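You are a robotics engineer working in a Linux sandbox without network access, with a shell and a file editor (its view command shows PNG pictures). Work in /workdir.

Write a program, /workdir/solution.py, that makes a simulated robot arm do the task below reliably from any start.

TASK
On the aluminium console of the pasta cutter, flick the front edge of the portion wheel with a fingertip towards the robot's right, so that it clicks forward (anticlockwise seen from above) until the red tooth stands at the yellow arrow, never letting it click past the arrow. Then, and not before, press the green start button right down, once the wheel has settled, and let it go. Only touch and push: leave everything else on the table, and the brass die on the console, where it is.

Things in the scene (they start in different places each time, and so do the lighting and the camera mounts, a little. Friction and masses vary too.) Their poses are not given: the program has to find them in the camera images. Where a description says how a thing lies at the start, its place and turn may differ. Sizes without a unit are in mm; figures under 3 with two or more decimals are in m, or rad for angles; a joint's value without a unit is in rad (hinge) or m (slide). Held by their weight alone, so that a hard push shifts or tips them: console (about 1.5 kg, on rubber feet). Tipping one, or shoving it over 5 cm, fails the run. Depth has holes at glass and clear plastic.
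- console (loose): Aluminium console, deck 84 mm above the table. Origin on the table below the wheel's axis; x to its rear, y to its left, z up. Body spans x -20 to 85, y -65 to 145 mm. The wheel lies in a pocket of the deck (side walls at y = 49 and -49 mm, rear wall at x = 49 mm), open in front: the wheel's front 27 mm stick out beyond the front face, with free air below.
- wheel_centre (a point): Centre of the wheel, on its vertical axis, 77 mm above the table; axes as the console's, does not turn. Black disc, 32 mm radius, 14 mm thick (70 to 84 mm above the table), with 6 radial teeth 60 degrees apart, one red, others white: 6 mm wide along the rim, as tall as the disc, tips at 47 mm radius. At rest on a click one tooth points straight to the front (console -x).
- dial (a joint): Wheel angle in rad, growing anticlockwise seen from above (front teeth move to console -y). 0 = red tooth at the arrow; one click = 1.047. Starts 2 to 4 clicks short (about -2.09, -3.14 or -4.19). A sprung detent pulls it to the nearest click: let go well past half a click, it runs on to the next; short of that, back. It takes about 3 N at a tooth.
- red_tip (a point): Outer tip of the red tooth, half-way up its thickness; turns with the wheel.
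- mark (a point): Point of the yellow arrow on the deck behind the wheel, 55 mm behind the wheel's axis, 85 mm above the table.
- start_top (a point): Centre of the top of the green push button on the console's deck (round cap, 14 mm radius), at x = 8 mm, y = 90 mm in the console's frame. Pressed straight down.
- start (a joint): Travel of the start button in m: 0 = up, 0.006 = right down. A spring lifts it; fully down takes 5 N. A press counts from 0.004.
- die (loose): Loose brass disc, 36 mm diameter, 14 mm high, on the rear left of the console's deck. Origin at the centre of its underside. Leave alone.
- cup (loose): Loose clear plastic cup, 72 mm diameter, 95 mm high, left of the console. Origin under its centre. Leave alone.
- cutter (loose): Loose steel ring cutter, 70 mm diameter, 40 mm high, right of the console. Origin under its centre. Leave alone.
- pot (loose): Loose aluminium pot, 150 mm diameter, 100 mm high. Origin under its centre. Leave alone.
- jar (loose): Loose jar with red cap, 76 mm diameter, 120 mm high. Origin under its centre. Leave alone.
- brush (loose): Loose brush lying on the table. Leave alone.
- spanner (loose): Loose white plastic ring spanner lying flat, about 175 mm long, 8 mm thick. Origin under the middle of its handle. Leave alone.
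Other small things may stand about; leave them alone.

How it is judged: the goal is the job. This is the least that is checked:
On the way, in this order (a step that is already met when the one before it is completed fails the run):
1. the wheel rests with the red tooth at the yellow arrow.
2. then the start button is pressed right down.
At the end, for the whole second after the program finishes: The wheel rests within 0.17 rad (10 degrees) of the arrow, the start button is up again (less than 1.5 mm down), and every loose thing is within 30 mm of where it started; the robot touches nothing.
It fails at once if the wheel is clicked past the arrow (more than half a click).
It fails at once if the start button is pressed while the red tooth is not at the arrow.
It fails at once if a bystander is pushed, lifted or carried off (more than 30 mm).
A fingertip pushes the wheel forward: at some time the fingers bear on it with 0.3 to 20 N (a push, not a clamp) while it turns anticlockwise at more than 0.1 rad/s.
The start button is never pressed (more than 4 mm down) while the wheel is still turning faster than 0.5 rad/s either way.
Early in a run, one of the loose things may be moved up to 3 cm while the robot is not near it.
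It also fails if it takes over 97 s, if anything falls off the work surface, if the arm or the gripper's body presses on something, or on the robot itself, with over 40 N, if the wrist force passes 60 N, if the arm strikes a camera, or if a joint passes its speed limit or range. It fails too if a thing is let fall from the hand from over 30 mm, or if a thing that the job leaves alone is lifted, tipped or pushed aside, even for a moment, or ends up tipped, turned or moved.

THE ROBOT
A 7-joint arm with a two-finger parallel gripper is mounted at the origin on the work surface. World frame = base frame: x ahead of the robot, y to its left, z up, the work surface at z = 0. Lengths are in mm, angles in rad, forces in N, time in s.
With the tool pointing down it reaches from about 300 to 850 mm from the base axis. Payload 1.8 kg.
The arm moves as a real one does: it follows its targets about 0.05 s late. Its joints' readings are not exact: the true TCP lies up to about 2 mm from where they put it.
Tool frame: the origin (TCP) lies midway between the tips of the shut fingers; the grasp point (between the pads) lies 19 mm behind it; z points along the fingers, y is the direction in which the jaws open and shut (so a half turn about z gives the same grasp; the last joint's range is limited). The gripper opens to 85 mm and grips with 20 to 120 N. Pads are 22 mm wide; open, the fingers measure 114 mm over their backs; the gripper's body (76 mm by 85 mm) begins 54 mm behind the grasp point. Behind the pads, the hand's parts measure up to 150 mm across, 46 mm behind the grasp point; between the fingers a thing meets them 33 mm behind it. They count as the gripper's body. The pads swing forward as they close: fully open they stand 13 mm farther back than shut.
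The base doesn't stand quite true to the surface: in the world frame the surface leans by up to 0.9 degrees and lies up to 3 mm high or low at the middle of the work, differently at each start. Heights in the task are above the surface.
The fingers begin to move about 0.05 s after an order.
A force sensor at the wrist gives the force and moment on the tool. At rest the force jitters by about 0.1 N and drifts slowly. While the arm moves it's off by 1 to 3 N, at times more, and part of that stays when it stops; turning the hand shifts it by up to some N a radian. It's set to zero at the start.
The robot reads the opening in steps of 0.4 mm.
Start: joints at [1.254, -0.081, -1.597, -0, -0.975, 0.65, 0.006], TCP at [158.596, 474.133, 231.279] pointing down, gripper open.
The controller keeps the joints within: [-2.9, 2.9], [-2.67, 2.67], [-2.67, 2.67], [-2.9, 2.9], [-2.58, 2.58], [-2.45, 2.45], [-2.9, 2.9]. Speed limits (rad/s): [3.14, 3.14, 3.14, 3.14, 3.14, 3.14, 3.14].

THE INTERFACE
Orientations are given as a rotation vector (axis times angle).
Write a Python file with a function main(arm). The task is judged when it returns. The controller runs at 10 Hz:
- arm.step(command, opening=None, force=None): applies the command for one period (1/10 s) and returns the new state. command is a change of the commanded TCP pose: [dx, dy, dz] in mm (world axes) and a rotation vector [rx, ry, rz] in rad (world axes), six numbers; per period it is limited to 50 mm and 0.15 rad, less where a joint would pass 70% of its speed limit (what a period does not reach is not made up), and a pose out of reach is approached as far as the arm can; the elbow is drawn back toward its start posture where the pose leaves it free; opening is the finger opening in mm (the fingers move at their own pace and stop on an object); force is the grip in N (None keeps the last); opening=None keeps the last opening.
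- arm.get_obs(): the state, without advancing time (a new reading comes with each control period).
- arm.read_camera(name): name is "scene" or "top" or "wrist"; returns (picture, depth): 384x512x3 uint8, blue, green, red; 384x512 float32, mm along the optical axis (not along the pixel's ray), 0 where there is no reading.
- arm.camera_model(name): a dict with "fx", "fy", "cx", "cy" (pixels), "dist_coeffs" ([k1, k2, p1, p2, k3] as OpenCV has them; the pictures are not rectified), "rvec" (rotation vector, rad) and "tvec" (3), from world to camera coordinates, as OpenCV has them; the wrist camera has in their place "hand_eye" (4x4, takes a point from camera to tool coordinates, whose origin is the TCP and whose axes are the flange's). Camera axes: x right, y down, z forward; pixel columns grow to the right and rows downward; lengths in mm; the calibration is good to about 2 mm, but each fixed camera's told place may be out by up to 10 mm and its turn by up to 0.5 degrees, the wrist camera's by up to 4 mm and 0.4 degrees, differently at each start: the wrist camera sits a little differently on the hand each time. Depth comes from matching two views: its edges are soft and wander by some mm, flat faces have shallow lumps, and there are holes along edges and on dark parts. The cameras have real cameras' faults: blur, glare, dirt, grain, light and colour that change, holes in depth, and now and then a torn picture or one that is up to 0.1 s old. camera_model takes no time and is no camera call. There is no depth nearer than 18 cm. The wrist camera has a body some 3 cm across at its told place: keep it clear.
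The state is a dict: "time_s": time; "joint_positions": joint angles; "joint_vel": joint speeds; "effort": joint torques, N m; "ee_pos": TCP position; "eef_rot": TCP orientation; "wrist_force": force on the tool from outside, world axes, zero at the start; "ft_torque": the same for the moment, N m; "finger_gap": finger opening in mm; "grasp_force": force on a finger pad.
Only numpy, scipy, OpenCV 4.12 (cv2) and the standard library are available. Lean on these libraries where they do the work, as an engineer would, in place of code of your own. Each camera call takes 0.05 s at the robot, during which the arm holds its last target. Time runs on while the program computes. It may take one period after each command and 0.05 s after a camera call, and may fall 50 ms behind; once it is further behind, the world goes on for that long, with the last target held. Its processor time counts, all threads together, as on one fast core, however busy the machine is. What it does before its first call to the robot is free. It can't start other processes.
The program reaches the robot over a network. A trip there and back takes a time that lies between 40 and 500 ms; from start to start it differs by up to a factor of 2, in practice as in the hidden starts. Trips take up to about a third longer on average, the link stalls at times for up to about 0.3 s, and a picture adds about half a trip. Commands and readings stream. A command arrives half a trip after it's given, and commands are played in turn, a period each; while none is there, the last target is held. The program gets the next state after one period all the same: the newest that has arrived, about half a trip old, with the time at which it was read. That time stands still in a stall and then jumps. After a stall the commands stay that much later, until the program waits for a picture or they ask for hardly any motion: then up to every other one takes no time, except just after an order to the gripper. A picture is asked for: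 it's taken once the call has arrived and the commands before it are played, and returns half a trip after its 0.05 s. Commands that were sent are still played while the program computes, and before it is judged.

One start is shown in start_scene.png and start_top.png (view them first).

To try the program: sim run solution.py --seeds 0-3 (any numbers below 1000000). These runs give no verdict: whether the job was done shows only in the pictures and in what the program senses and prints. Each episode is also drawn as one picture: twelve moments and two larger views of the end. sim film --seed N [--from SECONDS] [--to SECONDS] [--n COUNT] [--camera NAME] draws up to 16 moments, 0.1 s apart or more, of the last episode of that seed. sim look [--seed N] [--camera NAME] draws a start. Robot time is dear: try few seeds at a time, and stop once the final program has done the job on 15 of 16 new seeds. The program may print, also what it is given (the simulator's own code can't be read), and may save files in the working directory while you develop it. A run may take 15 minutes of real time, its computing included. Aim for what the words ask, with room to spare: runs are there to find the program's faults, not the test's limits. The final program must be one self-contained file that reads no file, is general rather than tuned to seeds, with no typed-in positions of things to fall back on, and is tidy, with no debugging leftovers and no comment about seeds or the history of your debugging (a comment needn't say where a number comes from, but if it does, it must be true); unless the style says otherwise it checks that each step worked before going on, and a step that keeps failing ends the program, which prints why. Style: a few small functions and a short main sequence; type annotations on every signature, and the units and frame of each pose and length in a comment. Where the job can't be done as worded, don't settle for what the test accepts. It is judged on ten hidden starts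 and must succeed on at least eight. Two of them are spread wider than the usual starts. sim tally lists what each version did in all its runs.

View /workdir/start_scene.png

View /workdir/start_top.png

```bash
cd /workdir; ls -la; sim --help; sim run --help; sim look --help; sim film --help; python3 -c "import cv2,scipy;print(cv2.__version__,scipy.__version__)"; nproc
```

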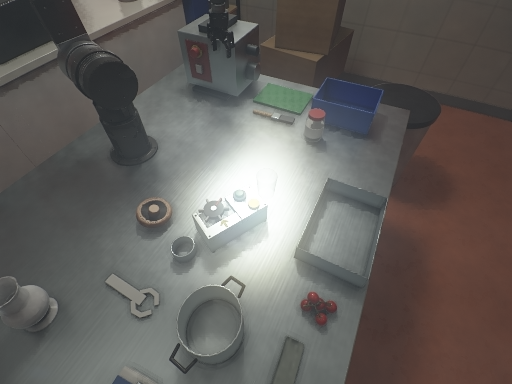

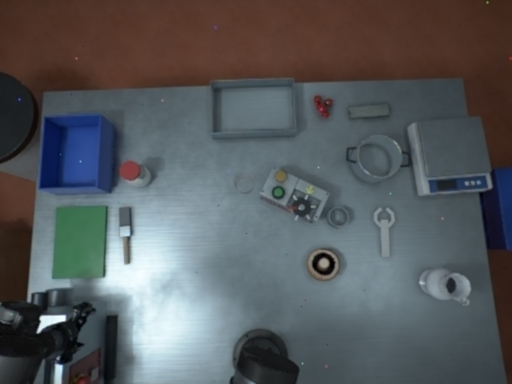

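```text
total 404
drwxr-xr-x  3 agent agent   4096 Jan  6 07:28 .
drwxr-xr-x 23 root  root    4096 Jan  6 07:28 ..
drwxr-xr-x  2 agent agent   4096 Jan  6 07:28 pics
-rw-r--r--  1 agent agent 202846 Jan  1  1970 start_scene.png
-rw-r--r--  1 agent agent 194042 Jan  1  1970 start_top.png
usage: sim [-h] {run,look,film,tally} ...

positional arguments:
  {run,look,film,tally}

options:
  -h, --help            show this help message and exit
usage: sim run [-h] [--seeds SEEDS] [--film] program

positional arguments:
  program

options:
  -h, --help     show this help message and exit
  --seeds SEEDS
  --film
usage: sim look [-h] [--seed SEED] [--camera CAMERA]

options:
  -h, --help       show this help message and exit
  --seed SEED
  --camera CAMERA
usage: sim film [-h] [--seed SEED] [--from START] [--to STOP] [--n N]
                [--camera CAMERA]

options:
  -h, --help       show this help message and exit
  --seed SEED
  --from START
  --to STOP
  --n N
  --camera CAMERA
4.12.0 1.16.1
4
```

```bash
cd /workdir; for s in 1 2 3 4 5 6; do sim look --seed $s --camera top; done; sim look --seed 1 --camera wrist; ls pics; sim tally
```

```text
picture: /workdir/pics/look_1.png
picture: /workdir/pics/look_2.png
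picture: /workdir/pics/look_3.png
picture: /workdir/pics/look_4.png
picture: /workdir/pics/look_5.png
picture: /workdir/pics/look_6.png
picture: /workdir/pics/look_7.png
look_1.png
look_2.png
look_3.png
look_4.png
look_5.png
look_6.png
look_7.png
no runs yet
```

```bash
cd /workdir; python3 -c "
import cv2,numpy as np
I=[cv2.imread(f'pics/look_{i}.png') for i in range(1,8)]
print([i.shape for i in I])
cv2.imwrite('m.png',np.vstack([np.hstack(I[:3]),np.hstack(I[3:6])]))"
```

View /workdir/m.png

View /workdir/pics/look_7.png

```text
[(384, 512, 3), (384, 512, 3), (384, 512, 3), (384, 512, 3), (384, 512, 3), (384, 512, 3), (384, 512, 3)]
```

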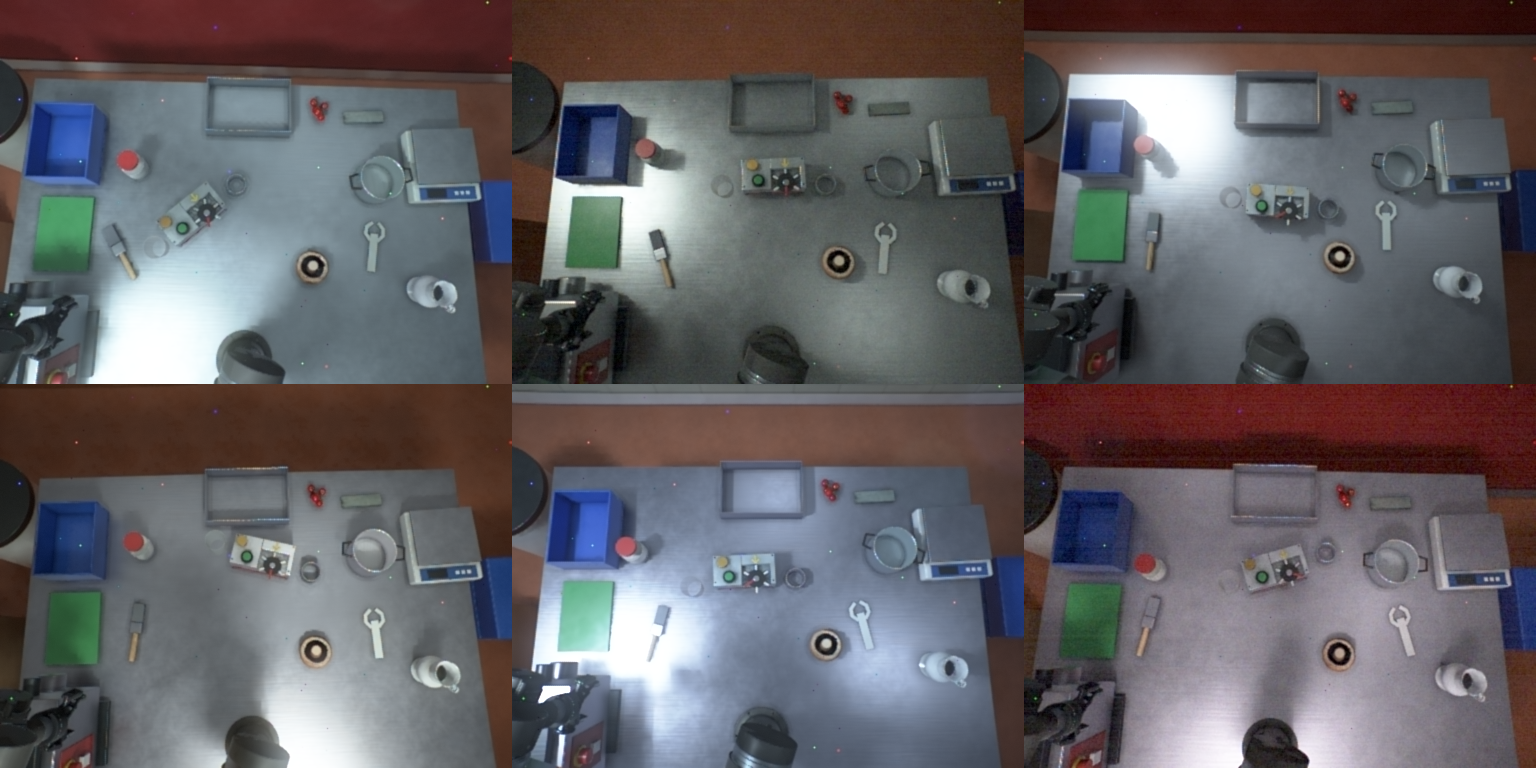

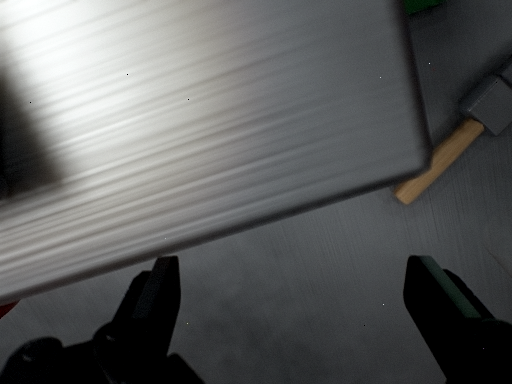

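```bash
cd /workdir; mkdir -p d; cat > grab.py <<'E'
import pickle, numpy as np, glob
def main(arm):
    o=arm.get_obs(); D={'obs':o}
    for n in ['top','scene','wrist']:
        D[n]=[arm.read_camera(n) for _ in range(2)]; D[n+'_m']=arm.camera_model(n)
    k=len(glob.glob('/workdir/d/g*.pkl'))
    import os
    pickle.dump(D,open('d/g_%d.pkl'%int(abs(D['top_m']['tvec'][0])*1000),'wb'))
    print(o, arm.get_obs()['time_s']); print(D['top_m'],D['scene_m'],D['wrist_m'])
E
time sim run grab.py --seeds 0-7; ls d
```

```text
seed 0: ran (3.33 s)
  peaks (forces smoothed over 0.04 s; joint_speed as a share of its limit): {'wrist_N': 0.92, 'joint_speed': 0.01}
  printed:
    {'time_s': 0.0, 'joint_positions': array([ 1.25415749e+00, -7.57211454e-02, -1.60897169e+00,  1.29219627e-03,
           -9.77212867e-01,  6.50305363e-01,  6.22965796e-03]), 'joint_vel': array([-0.0028577 ,  0.01922149, -0.03401925,  0.00410107, -0.00962062,
            0.01121021,  0.00069344]), 'effort': array([-2.63143874e-02, -3.41973030e+01,  3.69447932e+01, -1.71544917e+00,
            2.15582418e+00,  5.28458209e-02,  4.72154020e-03]), 'ee_pos': array([156.15108762, 468.42071418, 222.19043914]), 'eef_rot': array([ 2.54115455,  1.82952056, -0.02544721]), 'wrist_force': array([0., 0., 0.]), 'ft_torque': array([-0.00135259, -0.0008749 , -0.00203451]), 'grasp_force': 0.0, 'finger_gap': 85.23800000000001} 1.9167
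    {'fx': 348.8213333333333, 'fy': 348.8213333333333, 'cx': 255.5, 'cy': 191.5, 'dist_coeffs': array([-0.05,  0.06,  0.  ,  0.  ,  0.  ]), 'rvec': array([ 2.1315749 , -2.11598376,  0.18138429]), 'tvec': array([ -19.04278835,  544.13940239, 1151.82281263])} {'fx': 271.52, 'fy': 270.78400000000005, 'cx': 253.12399999999997, 'cy': 185.908, 'dist_coeffs': array([ 0.057, -0.05 ,  0.   ,  0.   ,  0.   ]), 'rvec': array([ 2.32596726,  0.62701447, -0.23639169]), 'tvec': array([-446.37022402, -147.03323291, 1185.37101638])} {'fx': 393.712, 'fy': 393.712, 'cx': 253.036, 'cy': 173.66, 'dist_coeffs': array([0., 0., 0., 0., 0.]), 'hand_eye': array([[-1.12001937e-03, -9.46440201e-01, -3.22877209e-01,
             8.22949305e+01],
           [ 9.99998956e-01, -7.65122865e-04, -1.22608581e-03,
            -1.67249691e+01],
           [ 9.13376166e-04, -3.22878245e-01,  9.46440069e-01,
            -1.42748630e+02],
           [ 0.00000000e+00,  0.00000000e+00,  0.00000000e+00,
             1.00000000e+00]])}
seed 1: ran (2.68 s)
  peaks (forces smoothed over 0.04 s; joint_speed as a share of its limit): {'wrist_N': 0.92, 'joint_speed': 0.01}
  printed:
    {'time_s': 0.0, 'joint_positions': array([ 1.25428508e+00, -7.58095593e-02, -1.60901430e+00,  1.30598911e-03,
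           -9.77267308e-01,  6.50455983e-01,  6.19239932e-03]), 'joint_vel': array([-0.00275891,  0.0199268 , -0.03027821,  0.0059409 , -0.00990927,
            0.0089541 ,  0.00087614]), 'effort': array([-4.45051998e-01, -3.35506826e+01,  3.70041348e+01, -1.75819564e+00,
            2.22729673e+00,  1.14598991e-02,  4.62306885e-03]), 'ee_pos': array([156.05987535, 468.36403385, 222.2088529 ]), 'eef_rot': array([ 2.54093386,  1.82968126, -0.02565995]), 'wrist_force': array([0., 0., 0.]), 'ft_torque': array([ 0.00200767, -0.00459346,  0.00135902]), 'grasp_force': 0.0, 'finger_gap': 85.23800000000001} 1.3167
    {'fx': 348.8213333333333, 'fy': 348.8213333333333, 'cx': 255.5, 'cy': 191.5, 'dist_coeffs': array([-0.05,  0.06,  0.  ,  0.  ,  0.  ]), 'rvec': array([ 2.1597577 , -2.12386637,  0.21064977]), 'tvec': array([ -27.86962509,  541.89374208, 1132.10191746])} {'fx': 271.52, 'fy': 270.78400000000005, 'cx': 253.12399999999997, 'cy': 185.908, 'dist_coeffs': array([ 0.057, -0.05 ,  0.   ,  0.   ,  0.   ]), 'rvec': array([ 2.38830562,  0.56172493, -0.23601493]), 'tvec': array([-481.24047778, -152.29972428, 1150.57125282])} {'fx': 393.712, 'fy': 393.712, 'cx': 253.036, 'cy': 173.66, 'dist_coeffs': array([0., 0., 0., 0., 0.]), 'hand_eye': array([[-1.12001937e-03, -9.46440201e-01, -3.22877209e-01,
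             8.22946796e+01],
           [ 9.99998956e-01, -7.65122865e-04, -1.22608581e-03,
            -1.67246527e+01],
           [ 9.13376166e-04, -3.22878245e-01,  9.46440069e-01,
            -1.42745838e+02],
           [ 0.00000000e+00,  0.00000000e+00,  0.00000000e+00,
             1.00000000e+00]])}
seed 2: ran (2.82 s)
  peaks (forces smoothed over 0.04 s; joint_speed as a share of its limit): {'wrist_N': 0.88, 'joint_speed': 0.01}
  printed:
    {'time_s': 0.0, 'joint_positions': array([ 1.25417623e+00, -7.56783580e-02, -1.60898092e+00,  1.28229800e-03,
           -9.77279332e-01,  6.50347335e-01,  6.20505195e-03]), 'joint_vel': array([ 0.00018391,  0.02045936, -0.03071036,  0.00282868, -0.01164659,
            0.00781127,  0.000475  ]), 'effort': array([ 7.67396139e-02, -3.43464260e+01,  3.69229782e+01, -1.70358063e+00,
            2.11228249e+00,  6.35256511e-02, -7.68927695e-04]), 'ee_pos': array([156.13060858, 468.37402224, 222.16024652]), 'eef_rot': array([ 2.54103083,  1.82951427, -0.02564026]), 'wrist_force': array([0., 0., 0.]), 'ft_torque': array([ 0.00050563,  0.00263788, -0.00143669]), 'grasp_force': 0.0, 'finger_gap': 85.23800000000001} 1.4583
    {'fx': 348.8213333333333, 'fy': 348.8213333333333, 'cx': 255.5, 'cy': 191.5, 'dist_coeffs': array([-0.05,  0.06,  0.  ,  0.  ,  0.  ]), 'rvec': array([ 2.10362732, -2.10802746,  0.14951022]), 'tvec': array([  13.59711939,  538.6495928 , 1131.64371392])} {'fx': 271.52, 'fy': 270.78400000000005, 'cx': 253.12399999999997, 'cy': 185.908, 'dist_coeffs': array([ 0.057, -0.05 ,  0.   ,  0.   ,  0.   ]), 'rvec': array([ 2.33521353,  0.58165948, -0.2023311 ]), 'tvec': array([-479.44661839, -117.77925329, 1131.61938551])} {'fx': 393.712, 'fy': 393.712, 'cx': 253.036, 'cy': 173.66, 'dist_coeffs': array([0., 0., 0., 0., 0.]), 'hand_eye': array([[-1.12001937e-03, -9.46440201e-01, -3.22877209e-01,
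             8.22977024e+01],
           [ 9.99998956e-01, -7.65122865e-04, -1.22608581e-03,
            -1.67200087e+01],
           [ 9.13376166e-04, -3.22878245e-01,  9.46440069e-01,
            -1.42744422e+02],
           [ 0.00000000e+00,  0.00000000e+00,  0.00000000e+00,
             1.00000000e+00]])}
seed 3: ran (2.67 s)
  peaks (forces smoothed over 0.04 s; joint_speed as a share of its limit): {'wrist_N': 0.9, 'joint_speed': 0.01}
  printed:
    {'time_s': 0.0, 'joint_positions': array([ 1.25404756e+00, -7.56981519e-02, -1.60900052e+00,  1.22419172e-03,
           -9.77176830e-01,  6.50341821e-01,  6.21108082e-03]), 'joint_vel': array([-6.51974049e-04,  2.13064307e-02, -3.28769853e-02,  3.40376305e-03,
           -1.03424731e-02,  6.69878742e-03,  9.44460432e-06]), 'effort': array([ 5.06653842e-01, -3.42465676e+01,  3.69271843e+01, -1.63023222e+00,
            2.15090660e+00,  5.85032694e-02,  5.67733932e-03]), 'ee_pos': array([156.22755259, 468.38413524, 222.16815122]), 'eef_rot': array([ 2.54117237,  1.82935092, -0.02545098]), 'wrist_force': array([0., 0., 0.]), 'ft_torque': array([-0.00133619, -0.00185755, -0.00284052]), 'grasp_force': 0.0, 'finger_gap': 85.23800000000001} 1.3
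    {'fx': 348.8213333333333, 'fy': 348.8213333333333, 'cx': 255.5, 'cy': 191.5, 'dist_coeffs': array([-0.05,  0.06,  0.  ,  0.  ,  0.  ]), 'rvec': array([ 2.1538407, -2.1227045,  0.1567164]), 'tvec': array([ -30.53179611,  520.82639041, 1173.07389745])} {'fx': 271.52, 'fy': 270.78400000000005, 'cx': 253.12399999999997, 'cy': 185.908, 'dist_coeffs': array([ 0.057, -0.05 ,  0.   ,  0.   ,  0.   ]), 'rvec': array([ 2.35377139,  0.61415672, -0.21377327]), 'tvec': array([-464.74169523, -147.66131745, 1142.10058196])} {'fx': 393.712, 'fy': 393.712, 'cx': 253.036, 'cy': 173.66, 'dist_coeffs': array([0., 0., 0., 0., 0.]), 'hand_eye': array([[-1.12001937e-03, -9.46440201e-01, -3.22877209e-01,
             8.22957775e+01],
           [ 9.99998956e-01, -7.65122865e-04, -1.22608581e-03,
            -1.67232572e+01],
           [ 9.13376166e-04, -3.22878245e-01,  9.46440069e-01,
            -1.42746567e+02],
           [ 0.00000000e+00,  0.00000000e+00,  0.00000000e+00,
             1.00000000e+00]])}
seed 4: ran (2.77 s)
  peaks (forces smoothed over 0.04 s; joint_speed as a share of its limit): {'wrist_N': 0.13, 'joint_speed': 0.0}
  printed:
    {'time_s': 0.0, 'joint_positions': array([ 1.25423379e+00, -7.56046059e-02, -1.59725557e+00,  1.33415265e-03,
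           -9.77421001e-01,  6.50544095e-01,  6.17009189e-03]), 'joint_vel': array([ 5.78615509e-05, -8.64333191e-04, -1.02914120e-04,  8.47092520e-04,
            6.56095738e-04,  1.66088039e-03, -3.94325300e-04]), 'effort': array([-3.17796687e-01, -3.38262527e+01,  4.69371364e+01, -1.73925164e+00,
            2.32197661e+00, -1.56976583e-02, -2.02261938e-03]), 'ee_pos': array([157.55785063, 472.89520112, 228.21575433]), 'eef_rot': array([ 2.54644876,  1.83361416, -0.01140217]), 'wrist_force': array([0., 0., 0.]), 'ft_torque': array([ 0.00527602, -0.00378946,  0.00566585]), 'grasp_force': 0.0, 'finger_gap': 85.23800000000001} 1.4083
    {'fx': 348.8213333333333, 'fy': 348.8213333333333, 'cx': 255.5, 'cy': 191.5, 'dist_coeffs': array([-0.05,  0.06,  0.  ,  0.  ,  0.  ]), 'rvec': array([ 2.10024339, -2.1639343 ,  0.18224567]), 'tvec': array([  -6.59749363,  557.51787541, 1155.0813692 ])} {'fx': 271.52, 'fy': 270.78400000000005, 'cx': 253.12399999999997, 'cy': 185.908, 'dist_coeffs': array([ 0.057, -0.05 ,  0.   ,  0.   ,  0.   ]), 'rvec': array([ 2.29157284,  0.69096512, -0.27918878]), 'tvec': array([-415.03068884, -134.83157888, 1194.10502024])} {'fx': 393.712, 'fy': 393.712, 'cx': 253.036, 'cy': 173.66, 'dist_coeffs': array([0., 0., 0., 0., 0.]), 'hand_eye': array([[-1.12001937e-03, -9.46440201e-01, -3.22877209e-01,
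             8.22935564e+01],
           [ 9.99998956e-01, -7.65122865e-04, -1.22608581e-03,
            -1.67261949e+01],
           [ 9.13376166e-04, -3.22878245e-01,  9.46440069e-01,
            -1.42745545e+02],
           [ 0.00000000e+00,  0.00000000e+00,  0.00000000e+00,
             1.00000000e+00]])}
seed 5: ran (2.93 s)
  peaks (forces smoothed over 0.04 s; joint_speed as a share of its limit): {'wrist_N': 0.88, 'joint_speed': 0.01}
  printed:
    {'time_s': 0.0, 'joint_positions': array([ 1.25418568e+00, -7.56873443e-02, -1.60899029e+00,  1.26605933e-03,
           -9.77178593e-01,  6.50286208e-01,  6.16403227e-03]), 'joint_vel': array([-0.00204513,  0.01836454, -0.03141832,  0.00457457, -0.01086053,
            0.0044547 , -0.00152572]), 'effort': array([-2.38105931e-02, -3.44187085e+01,  3.69249616e+01, -1.73101525e+00,
            2.13050543e+00,  6.71289059e-02,  6.78771922e-03]), 'ee_pos': array([156.15191623, 468.43119771, 222.16689119]), 'eef_rot': array([ 2.5410537 ,  1.82962644, -0.02542197]), 'wrist_force': array([0., 0., 0.]), 'ft_torque': array([-0.00044588,  0.00119349,  0.00191318]), 'grasp_force': 0.0, 'finger_gap': 85.23800000000001} 1.5417
    {'fx': 348.8213333333333, 'fy': 348.8213333333333, 'cx': 255.5, 'cy': 191.5, 'dist_coeffs': array([-0.05,  0.06,  0.  ,  0.  ,  0.  ]), 'rvec': array([ 2.11857377, -2.14024932,  0.17531224]), 'tvec': array([ -19.89816248,  536.18777156, 1162.13184745])} {'fx': 271.52, 'fy': 270.78400000000005, 'cx': 253.12399999999997, 'cy': 185.908, 'dist_coeffs': array([ 0.057, -0.05 ,  0.   ,  0.   ,  0.   ]), 'rvec': array([ 2.32822596,  0.62620189, -0.24220712]), 'tvec': array([-464.21982501, -146.95655796, 1171.8555018 ])} {'fx': 393.712, 'fy': 393.712, 'cx': 253.036, 'cy': 173.66, 'dist_coeffs': array([0., 0., 0., 0., 0.]), 'hand_eye': array([[-1.12001937e-03, -9.46440201e-01, -3.22877209e-01,
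             8.22979662e+01],
           [ 9.99998956e-01, -7.65122865e-04, -1.22608581e-03,
            -1.67200239e+01],
           [ 9.13376166e-04, -3.22878245e-01,  9.46440069e-01,
            -1.42746063e+02],
           [ 0.00000000e+00,  0.00000000e+00,  0.00000000e+00,
             1.00000000e+00]])}
seed 6: ran (3.48 s)
  peaks (forces smoothed over 0.04 s; joint_speed as a share of its limit): {'wrist_N': 0.91, 'joint_speed': 0.01}
  printed:
    {'time_s': 0.0, 'joint_positions': array([ 1.25424907e+00, -7.57987743e-02, -1.60900757e+00,  1.31129564e-03,
           -9.77338158e-01,  6.50436595e-01,  6.19698659e-03]), 'joint_vel': array([-0.00089712,  0.01887419, -0.03240317,  0.00533791, -0.01151602,
            0.00655277,  0.0001504 ]), 'effort': array([-3.79687911e-01, -3.37509577e+01,  3.69833202e+01, -1.76031027e+00,
            2.16903625e+00,  2.62023620e-02,  1.06628398e-03]), 'ee_pos': array([156.06746401, 468.33757569, 222.20176053]), 'eef_rot': array([ 2.54094737,  1.82961321, -0.02573509]), 'wrist_force': array([0., 0., 0.]), 'ft_torque': array([0.00232115, 0.00084469, 0.00107657]), 'grasp_force': 0.0, 'finger_gap': 85.23800000000001} 2.075
    {'fx': 348.8213333333333, 'fy': 348.8213333333333, 'cx': 255.5, 'cy': 191.5, 'dist_coeffs': array([-0.05,  0.06,  0.  ,  0.  ,  0.  ]), 'rvec': array([ 2.14944653, -2.10423233,  0.21534073]), 'tvec': array([ -36.54091152,  555.78626396, 1126.25226506])} {'fx': 271.52, 'fy': 270.78400000000005, 'cx': 253.12399999999997, 'cy': 185.908, 'dist_coeffs': array([ 0.057, -0.05 ,  0.   ,  0.   ,  0.   ]), 'rvec': array([ 2.33048394,  0.68254879, -0.25341225]), 'tvec': array([-433.54869435, -159.55369496, 1182.52487831])} {'fx': 393.712, 'fy': 393.712, 'cx': 253.036, 'cy': 173.66, 'dist_coeffs': array([0., 0., 0., 0., 0.]), 'hand_eye': array([[-1.12001937e-03, -9.46440201e-01, -3.22877209e-01,
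             8.22947957e+01],
           [ 9.99998956e-01, -7.65122865e-04, -1.22608581e-03,
            -1.67244900e+01],
           [ 9.13376166e-04, -3.22878245e-01,  9.46440069e-01,
            -1.42745853e+02],
           [ 0.00000000e+00,  0.00000000e+00,  0.00000000e+00,
             1.00000000e+00]])}
seed 7: ran (3.17 s)
  peaks (forces smoothed over 0.04 s; joint_speed as a share of its limit): {'wrist_N': 0.88, 'joint_speed': 0.01}
  printed:
    {'time_s': 0.0, 'joint_positions': array([ 1.25409803e+00, -7.56527302e-02, -1.60899185e+00,  1.22982791e-03,
           -9.77174466e-01,  6.50281093e-01,  6.19593476e-03]), 'joint_vel': array([-0.00079953,  0.02013062, -0.03071816,  0.00362396, -0.01124954,
            0.00744112, -0.0007345 ]), 'effort': array([ 2.36622790e-01, -3.45017030e+01,  3.69053230e+01, -1.67733848e+00,
            2.12217060e+00,  6.75739370e-02,  5.05956717e-03]), 'ee_pos': array([156.20787724, 468.41204471, 222.14990114]), 'eef_rot': array([ 2.54112841,  1.82944624, -0.02542273]), 'wrist_force': array([0., 0., 0.]), 'ft_torque': array([-0.00283337,  0.00189747,  0.00514036]), 'grasp_force': 0.0, 'finger_gap': 85.23800000000001} 1.7917
    {'fx': 348.8213333333333, 'fy': 348.8213333333333, 'cx': 255.5, 'cy': 191.5, 'dist_coeffs': array([-0.05,  0.06,  0.  ,  0.  ,  0.  ]), 'rvec': array([ 2.12989033, -2.06911353,  0.19186513]), 'tvec': array([ -12.63120768,  544.42791956, 1127.56359364])} {'fx': 271.52, 'fy': 270.78400000000005, 'cx': 253.12399999999997, 'cy': 185.908, 'dist_coeffs': array([ 0.057, -0.05 ,  0.   ,  0.   ,  0.   ]), 'rvec': array([ 2.35301405,  0.53194247, -0.22107068]), 'tvec': array([-475.356614  , -125.70281454, 1131.83994714])} {'fx': 393.712, 'fy': 393.712, 'cx': 253.036, 'cy': 173.66, 'dist_coeffs': array([0., 0., 0., 0., 0.]), 'hand_eye': array([[-1.12001937e-03, -9.46440201e-01, -3.22877209e-01,
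             8.22929459e+01],
           [ 9.99998956e-01, -7.65122865e-04, -1.22608581e-03,
            -1.67262632e+01],
           [ 9.13376166e-04, -3.22878245e-01,  9.46440069e-01,
            -1.42742128e+02],
           [ 0.00000000e+00,  0.00000000e+00,  0.00000000e+00,
             1.00000000e+00]])}
8 run
g_12631.pkl
g_13597.pkl
g_19042.pkl
g_19898.pkl
g_27869.pkl
g_30531.pkl
g_36540.pkl
g_6597.pkl

real	0m55.401s
user	0m0.081s
sys	0m0.025s
```

```bash
cd /workdir; cat > v.py <<'E'
import pickle,glob,cv2,numpy as np
def cloud(dep,m):
    K=np.array([[m['fx'],0,m['cx']],[0,m['fy'],m['cy']],[0,0,1]])
    v,u=np.mgrid[:384,:512]
    r=cv2.undistortPoints(np.stack([u,v],-1).reshape(-1,1,2).astype('f4'),K,m['dist_coeffs']).reshape(384,512,2)
    P=np.dstack([r*dep[...,None],dep]); R=cv2.Rodrigues(m['rvec'])[0]
    return (P-m['tvec'])@R
rows=[]
for f in sorted(glob.glob('d/g_*.pkl')):
    D=pickle.load(open(f,'rb')); im,dep=D['top'][0]; P=cloud(dep,D['top_m'])
    h=cv2.applyColorMap(np.clip((P[...,2]+20)*255/160,0,255).astype('u1'),cv2.COLORMAP_TURBO); h[dep==0]=0
    rows.append(cv2.resize(np.hstack([im[120:290,130:370],h[120:290,130:370]]),None,fx=2,fy=2,interpolation=cv2.INTER_NEAREST))
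    print(f,-cv2.Rodrigues(D['top_m']['rvec'])[0].T@D['top_m']['tvec'],-cv2.Rodrigues(D['scene_m']['rvec'])[0].T@D['scene_m']['tvec'], np.percentile(P[300:380,0:110,2],[50,75,90]))
cv2.imwrite('m.png',np.vstack([np.hstack(rows[i:i+2]) for i in range(0,8,2)]))
h=cv2.applyColorMap(np.clip((P[...,2]+20)*255/400,0,255).astype('u1'),cv2.COLORMAP_TURBO); h[dep==0]=0
im2,d2=D['scene'][0];P2=cloud(d2,D['scene_m']);h2=cv2.applyColorMap(np.clip((P2[...,2]+20)*255/400,0,255).astype('u1'),cv2.COLORMAP_TURBO); h2[d2==0]=0
cv2.imwrite('m2.png',np.vstack([np.hstack([im,h]),np.hstack([im2,h2])]))
E
python3 v.py
```

View /workdir/m.png

View /workdir/m2.png

```text
d/g_12631.pkl [ 299.93545619  -31.43291264 1215.32368479] [ 807.20165089 -562.12750087  745.1610172 ] [ 309.54470527  656.26501323 1215.32368479]
d/g_13597.pkl [ 322.74250027  -36.89401693 1210.54610436] [ 807.58688996 -541.26523048  761.01170259] [ 319.89304872  671.45638734 1210.54610436]
d/g_19042.pkl [ 330.53220743  -26.1717766  1230.12584993] [ 838.57199745 -569.25821881  773.7646156 ] [291.883033   603.00232822 686.79729862]
d/g_19898.pkl [ 330.88447658  -31.90693937 1236.09914832] [ 852.66091742 -548.94394312  762.8705658 ] [294.84592155 615.67435348 677.53298666]
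d/g_27869.pkl [ 339.61574015    7.275541   1208.58947156] [ 833.82430004 -540.22842198  769.08523587] [261.05924678 422.06188631 661.60600842]
d/g_30531.pkl [ 335.90732392  -32.91355673 1238.69998624] [ 816.4964555  -535.93555833  767.00004091] [ 345.22401554  671.27635409 1238.69998624]
d/g_36540.pkl [ 333.50010084  -13.22686494 1211.31354602] [ 849.70146122 -533.48346776  777.93942964] [ 268.82607567  442.23216137 1211.31354602]
d/g_6597.pkl [ 352.97905748  -20.21522753 1232.91516632] [ 857.74185708 -541.15883975  766.6438831 ] [ 307.76283337  641.90837975 1232.91516632]
```

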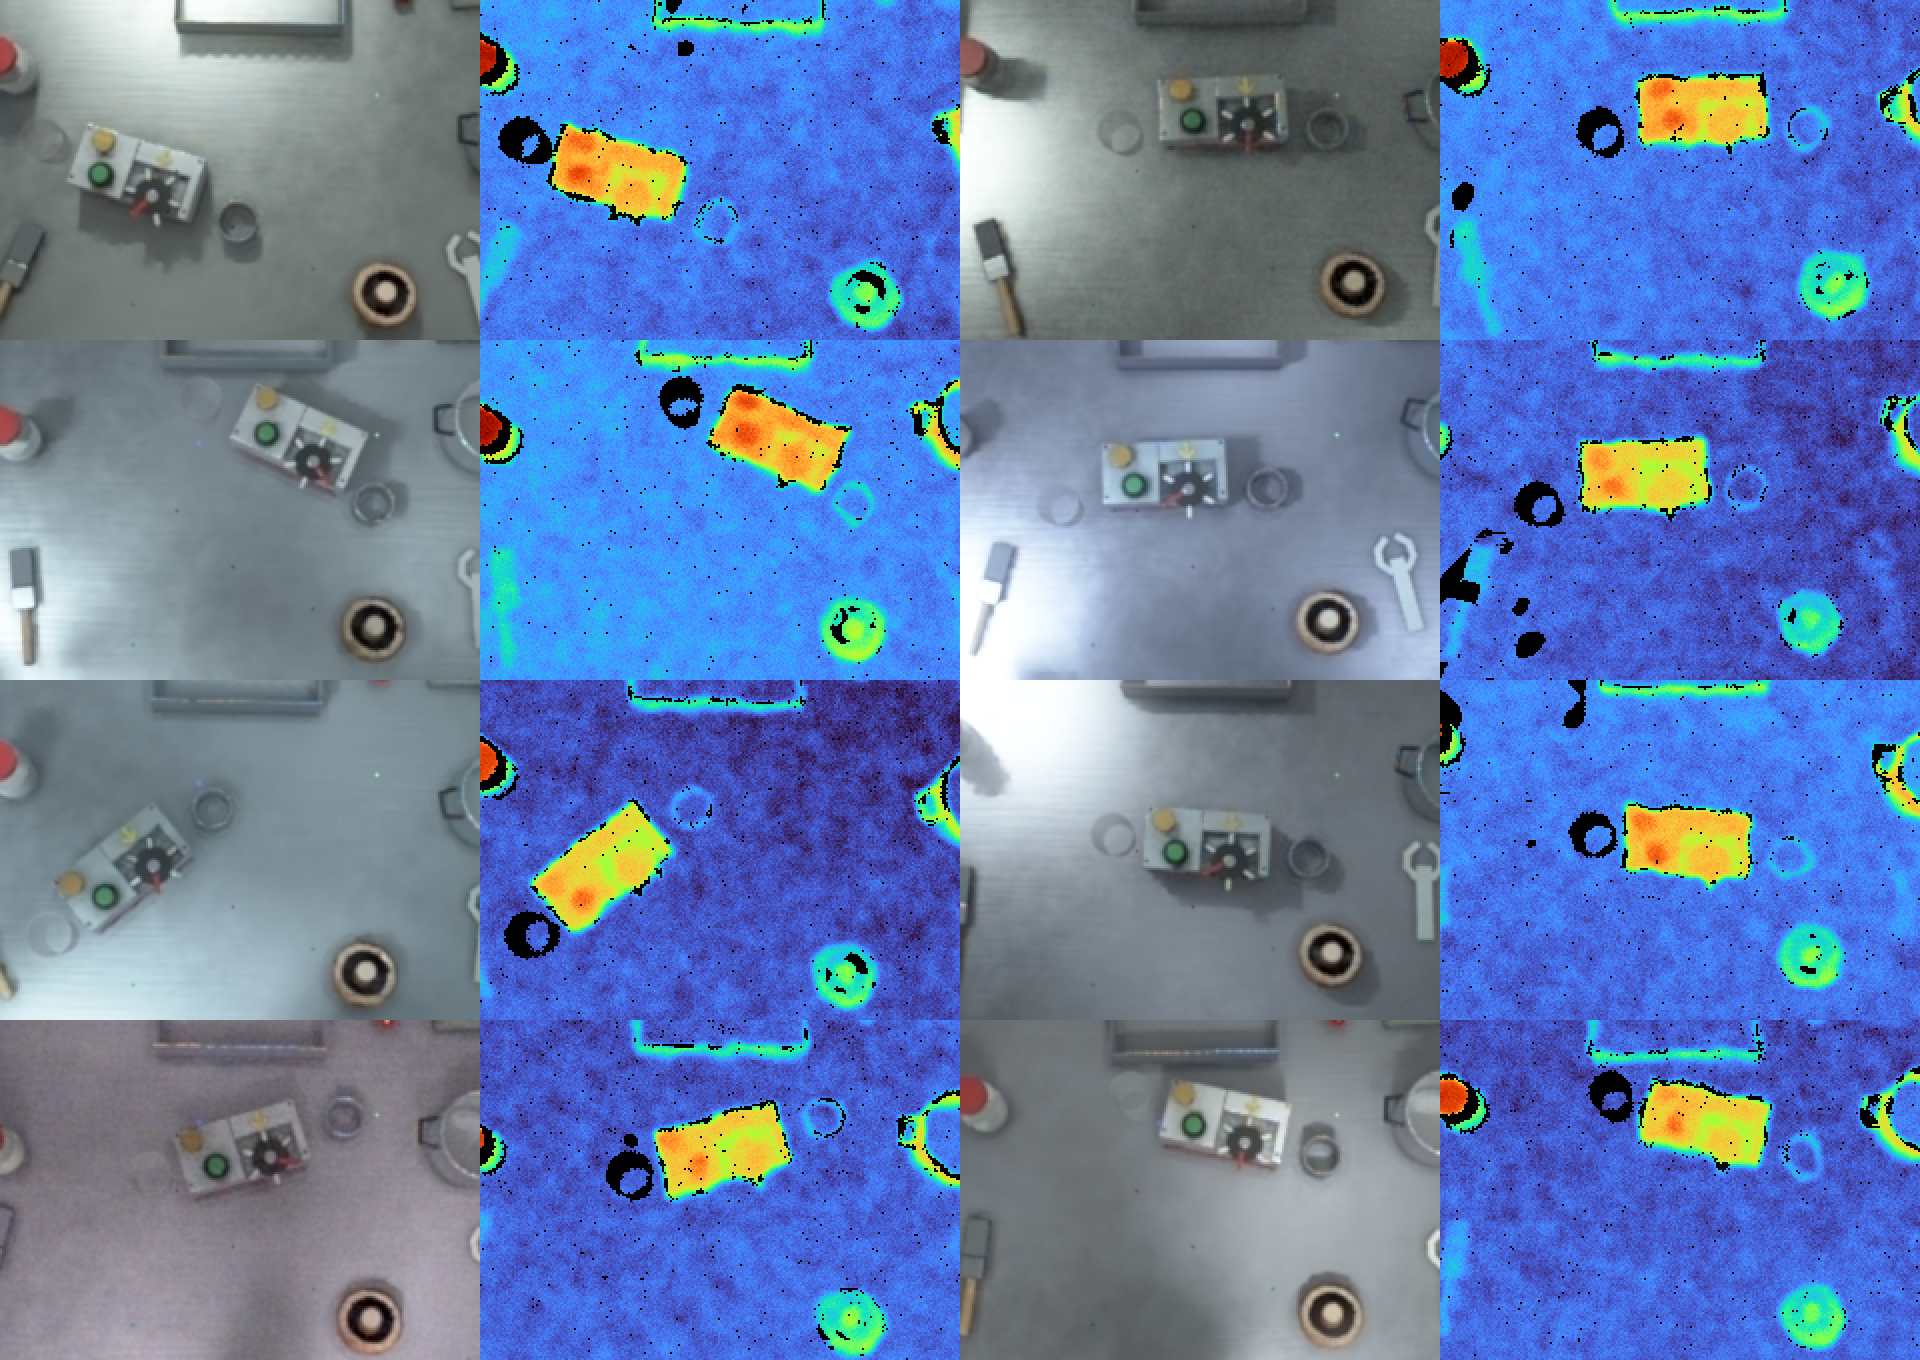

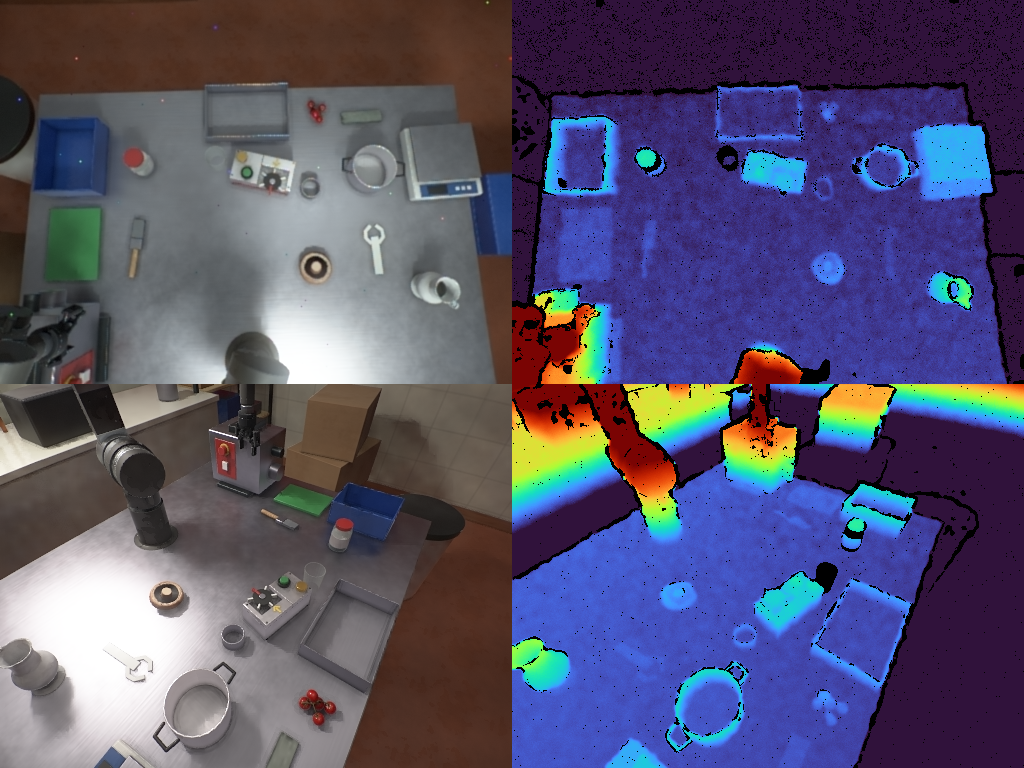

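```bash
cd /workdir; cat > v2.py <<'E'
from v import *
from scipy.spatial.transform import Rotation as Ro
D=pickle.load(open('d/g_6597.pkl','rb'))
H=np.zeros((400,400))
for n in ['top','scene','wrist']:
    im,dep=D[n][1]; m=dict(D[n+'_m'])
    if n=='wrist':
        T=np.eye(4);T[:3,:3]=Ro.from_rotvec(D['obs']['eef_rot']).as_matrix();T[:3,3]=D['obs']['ee_pos'];T=np.linalg.inv(T@m['hand_eye']);m['rvec']=cv2.Rodrigues(T[:3,:3])[0];m['tvec']=T[:3,3]
    P=cloud(dep,m)[dep>0]
    for lo,hi in[(100,200),(200,280),(280,340)]:
        Q=P[(P[:,2]>lo)&(P[:,2]<hi)&(P[:,1]>380)&(P[:,1]<850)&(P[:,0]>-100)&(P[:,0]<400)]
        if len(Q):print(n,lo,hi,len(Q),np.percentile(Q[:,:2],[1,10,50,90,99],axis=0).T.round())
E
python3 v2.py | tail -18; python3 -c "
import cv2,pickle
D=pickle.load(open('/workdir/d/g_6597.pkl','rb'));cv2.imwrite('/workdir/m.png',cv2.resize(D['scene'][0][0][:130,150:330],None,fx=5,fy=5,interpolation=cv2.INTER_CUBIC))"
```

View /workdir/m.png

```text
d/g_36540.pkl [ 333.50010084  -13.22686494 1211.31354602] [ 849.70146122 -533.48346776  777.93942964] [ 268.82607567  442.23216137 1211.31354602]
d/g_6597.pkl [ 352.97905748  -20.21522753 1232.91516632] [ 857.74185708 -541.15883975  766.6438831 ] [ 307.76283337  641.90837975 1232.91516632]
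top 100 200 1526 [[ -8.  19. 125. 234. 250.]
 [488. 506. 514. 623. 645.]]
top 200 280 1233 [[ 14.  30.  79. 215. 246.]
 [455. 498. 521. 616. 636.]]
top 280 340 558 [[ 44.  59. 167. 216. 224.]
 [446. 451. 487. 547. 566.]]
scene 100 200 1338 [[-81. -29. 137. 211. 244.]
 [488. 499. 506. 610. 715.]]
scene 200 280 1243 [[-84. -35. 140. 202. 245.]
 [453. 487. 505. 654. 738.]]
scene 280 340 806 [[-77. -33. 112. 195. 214.]
 [439. 454. 534. 674. 715.]]
wrist 100 200 14 [[ 22.  22.  22.  23.  23.]
 [475. 475. 476. 477. 477.]]
wrist 200 280 541 [[ 15.  16.  20.  23.  23.]
 [475. 476. 478. 482. 483.]]
```

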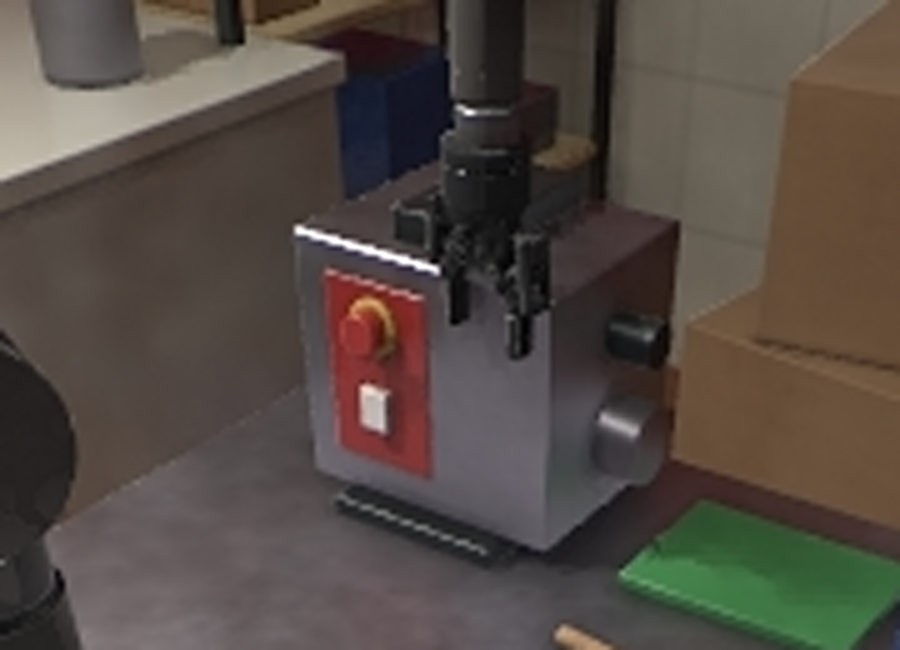

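```bash
cd /workdir; cat > probe.py <<'E'
import pickle, numpy as np, cv2
from scipy.spatial.transform import Rotation as Rot
def cloud(dep,m):
    K=np.array([[m['fx'],0,m['cx']],[0,m['fy'],m['cy']],[0,0,1]])
    v,u=np.mgrid[:384,:512]
    r=cv2.undistortPoints(np.stack([u,v],-1).reshape(-1,1,2).astype('f4'),K,m['dist_coeffs']).reshape(384,512,2)
    P=np.dstack([r*dep[...,None],dep]); R=cv2.Rodrigues(m['rvec'])[0]
    return (P-m['tvec'])@R
def find(dep,m):
    P=cloud(dep,m); mask=((dep>0)&(P[...,2]>60)&(P[...,2]<120)).astype('u1')
    mask=cv2.morphologyEx(cv2.medianBlur(mask,3),cv2.MORPH_OPEN,np.ones((7,7),'u1'))
    n,l=cv2.connectedComponents(mask); best=[]
    for i in range(1,n):
        Q=P[(l==i)&(dep>0)]
        c,(a,b),ang=cv2.minAreaRect(Q[:,:2].astype('f4'))
        if a>b: a,b,ang=b,a,ang+90
        ang=(ang+90)%180-90
        best.append((abs(a-105)+abs(b-210),c,a,b,ang))
    best.sort(); print(best[:2]); _,c,a,b,ang=best[0]; y=np.radians(ang)
    return np.r_[c,0]-Rot.from_euler('z',y).apply([32.5,40,0]),y
def down(y): return Rot.from_euler('z',y)*Rot.from_euler('x',np.pi)
def main(arm):
    o=arm.get_obs(); S={'p':o['ee_pos'].copy(),'R':Rot.from_rotvec(o['eef_rot'])}; log=[]; shots=[]
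    def step(p,R):
        o=arm.step(np.r_[p-S['p'],(R*S['R'].inv()).as_rotvec()],opening=0,force=40); S['p'],S['R']=p,R; log.append((p,R.as_rotvec(),o)); return o
    def move(p,R,v=200,w=.9):
        p0,R0=S['p'],S['R']; r=(R*R0.inv()).as_rotvec(); n=int(max(3,15*np.linalg.norm(p-p0)/v,15*np.linalg.norm(r)/w))
        for i in range(1,n+1):
            s=i/n; s=s*s*(3-2*s); step(p0+s*(p-p0),Rot.from_rotvec(s*r)*R0)
    def shot():
        for _ in range(6): step(S['p'],S['R'])
        im=arm.read_camera('wrist'); o=step(S['p'],S['R']); shots.append((im,o))
        print(round(o['time_s'],2),(o['ee_pos']-S['p']).round(2),(Rot.from_rotvec(o['eef_rot'])*S['R'].inv()).as_rotvec().round(4),o['wrist_force'].round(2),o['joint_positions'].round(2),o['finger_gap'])
    c,y=find(arm.read_camera('top')[1],arm.camera_model('top')); Z=Rot.from_euler('z',y)
    move(S['p']+S['R'].apply([-60,0,-40]),S['R'])
    move(c+Z.apply([0,40,215]),down(y),v=300); shot()
    move(c+Z.apply([-10,20,160]),down(y)); shot()
    move(c+Z.apply([-50,20,125]),down(y)); shot()
    move(c+Z.apply([10,30,200]),down(y-1.4)); shot()
    move(c+Z.apply([10,30,200]),down(y+1.4)); shot()
    pickle.dump(dict(log=log,shots=shots,m=arm.camera_model('wrist'),c=c,y=y),open('d/p_%d.pkl'%int(abs(arm.camera_model('top')['tvec'][0])*1000),'wb'))
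E
sim run probe.py --seeds 0-1; sim run probe.py --seeds 6
```

```text
seed 0: ran (18.52 s)
  peaks (forces smoothed over 0.04 s; joint_speed as a share of its limit): {'wrist_N': 2.76, 'joint_speed': 0.29}
  printed:
    [(17.624298095703125, (619.261962890625, -92.67931365966797), 120.14653015136719, 212.47776794433594, -23.238433837890625), (114.88633346557617, (663.4078369140625, 528.3025512695312), 37.828617095947266, 162.28504943847656, -88.2640585899353)]
    5.12 [2.44 5.72 9.23] [-0.0086 -0.0171 -0.0001] [-0.24 -0.67 -0.51] [-0.11  0.17 -1.37 -0.01 -0.86  0.72  0.29] 0.0
    6.57 [2.67 5.39 9.16] [-0.0091 -0.0174 -0.0001] [ 0.19 -0.79 -0.47] [-0.14  0.16 -1.49 -0.01 -0.85  0.63  0.26] 0.0
    7.93 [2.88 5.61 9.14] [-0.0089 -0.0185  0.0001] [ 0.62 -0.36 -0.37] [-0.12  0.08 -1.64 -0.01 -0.86  0.54  0.28] 0.0
    11.32 [2.47 5.69 8.7 ] [-0.0182  0.0061 -0.0002] [-0.6  -1.05 -0.44] [-0.13  0.22 -1.35 -0.02 -0.85  0.73  1.68] 0.0
    17.04 [2.6  5.68 9.14] [ 0.0153 -0.0118  0.0001] [-0.23 -0.26  0.02] [-0.15  0.21 -1.36  0.02 -0.85  0.72 -1.15] 0.0
seed 1: ran (16.38 s)
  peaks (forces smoothed over 0.04 s; joint_speed as a share of its limit): {'wrist_N': 2.68, 'joint_speed': 0.31}
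  printed:
    [(12.326560974121094, (460.62615966796875, 191.41748046875), 116.95781707763672, 210.36874389648438, 39.07631301879883), (87.45915222167969, (678.8618774414062, -672.6800537109375), 192.30862426757812, 209.84947204589844, 8.147215843200684)]
    3.52 [2.48 5.71 8.98] [ 0.0113 -0.0155 -0.0004] [-0.52  0.1  -0.23] [ 0.39 -0.18 -1.7   0.   -1.    0.6  -0.3 ] 0.0
    4.87 [2.83 5.81 8.71] [ 0.0111 -0.0153 -0.0002] [-0.24 -0.07 -0.4 ] [ 0.34 -0.16 -1.79  0.01 -0.97  0.52 -0.34] 0.0
    6.12 [2.98 6.   9.08] [ 0.0118 -0.0171 -0.0001] [-0.29 -0.02 -0.21] [ 0.31 -0.25 -1.93  0.01 -0.98  0.45 -0.38] 0.0
    9.36 [2.38 5.8  8.79] [-0.0138 -0.013  -0.    ] [-0.77  0.14 -0.2 ] [ 0.39 -0.12 -1.68 -0.02 -0.98  0.6   1.11] 0.0
    14.94 [2.73 5.77 9.1 ] [ 0.0175  0.008  -0.0001] [-0.08  0.49 -0.28] [ 0.36 -0.11 -1.67  0.02 -0.98  0.61 -1.72] 0.0
seed 0 drawn, picture: /workdir/pics/film_10_0.png
seed 1 drawn, picture: /workdir/pics/film_10_1.png
2 run
seed 6: ran (18.2 s)
  peaks (forces smoothed over 0.04 s; joint_speed as a share of its limit): {'wrist_N': 2.67, 'joint_speed': 0.3}
  printed:
    [(13.351524353027344, (578.9086303710938, -8.802871704101562), 116.62589263916016, 208.2743682861328, 14.961442947387695), (112.8936882019043, (705.3948974609375, 722.6104125976562), 39.62431716918945, 257.51800537109375, 87.28799438476562)]
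    4.72 [2.52 5.81 9.29] [ 0.004  -0.019  -0.0001] [-0.12 -0.15 -0.37] [-0.02  0.04 -1.5   0.   -0.91  0.67 -0.28] 0.0
    6.22 [2.77 5.31 8.66] [ 0.0038 -0.0187 -0.001 ] [-0.2  -0.44 -0.26] [-0.06  0.06 -1.59  0.   -0.88  0.59 -0.32] 0.0
    7.58 [3.1  5.75 9.16] [ 0.0037 -0.0208 -0.0001] [ 0.05 -0.46 -0.04] [-0.08 -0.02 -1.74  0.01 -0.9   0.51 -0.35] 0.0
    10.99 [2.41 5.86 8.74] [-0.0179 -0.0063 -0.    ] [-0.58 -0.43  0.08] [-0.01  0.1  -1.48 -0.02 -0.89  0.67  1.13] 0.0
    16.69 [2.61 5.74 9.06] [ 0.0193  0.0004 -0.0001] [-0.03 -0.19 -0.31] [-0.04  0.1  -1.47  0.02 -0.89  0.68 -1.7 ] 0.0
seed 6 drawn, picture: /workdir/pics/film_11_6.png
1 run
```

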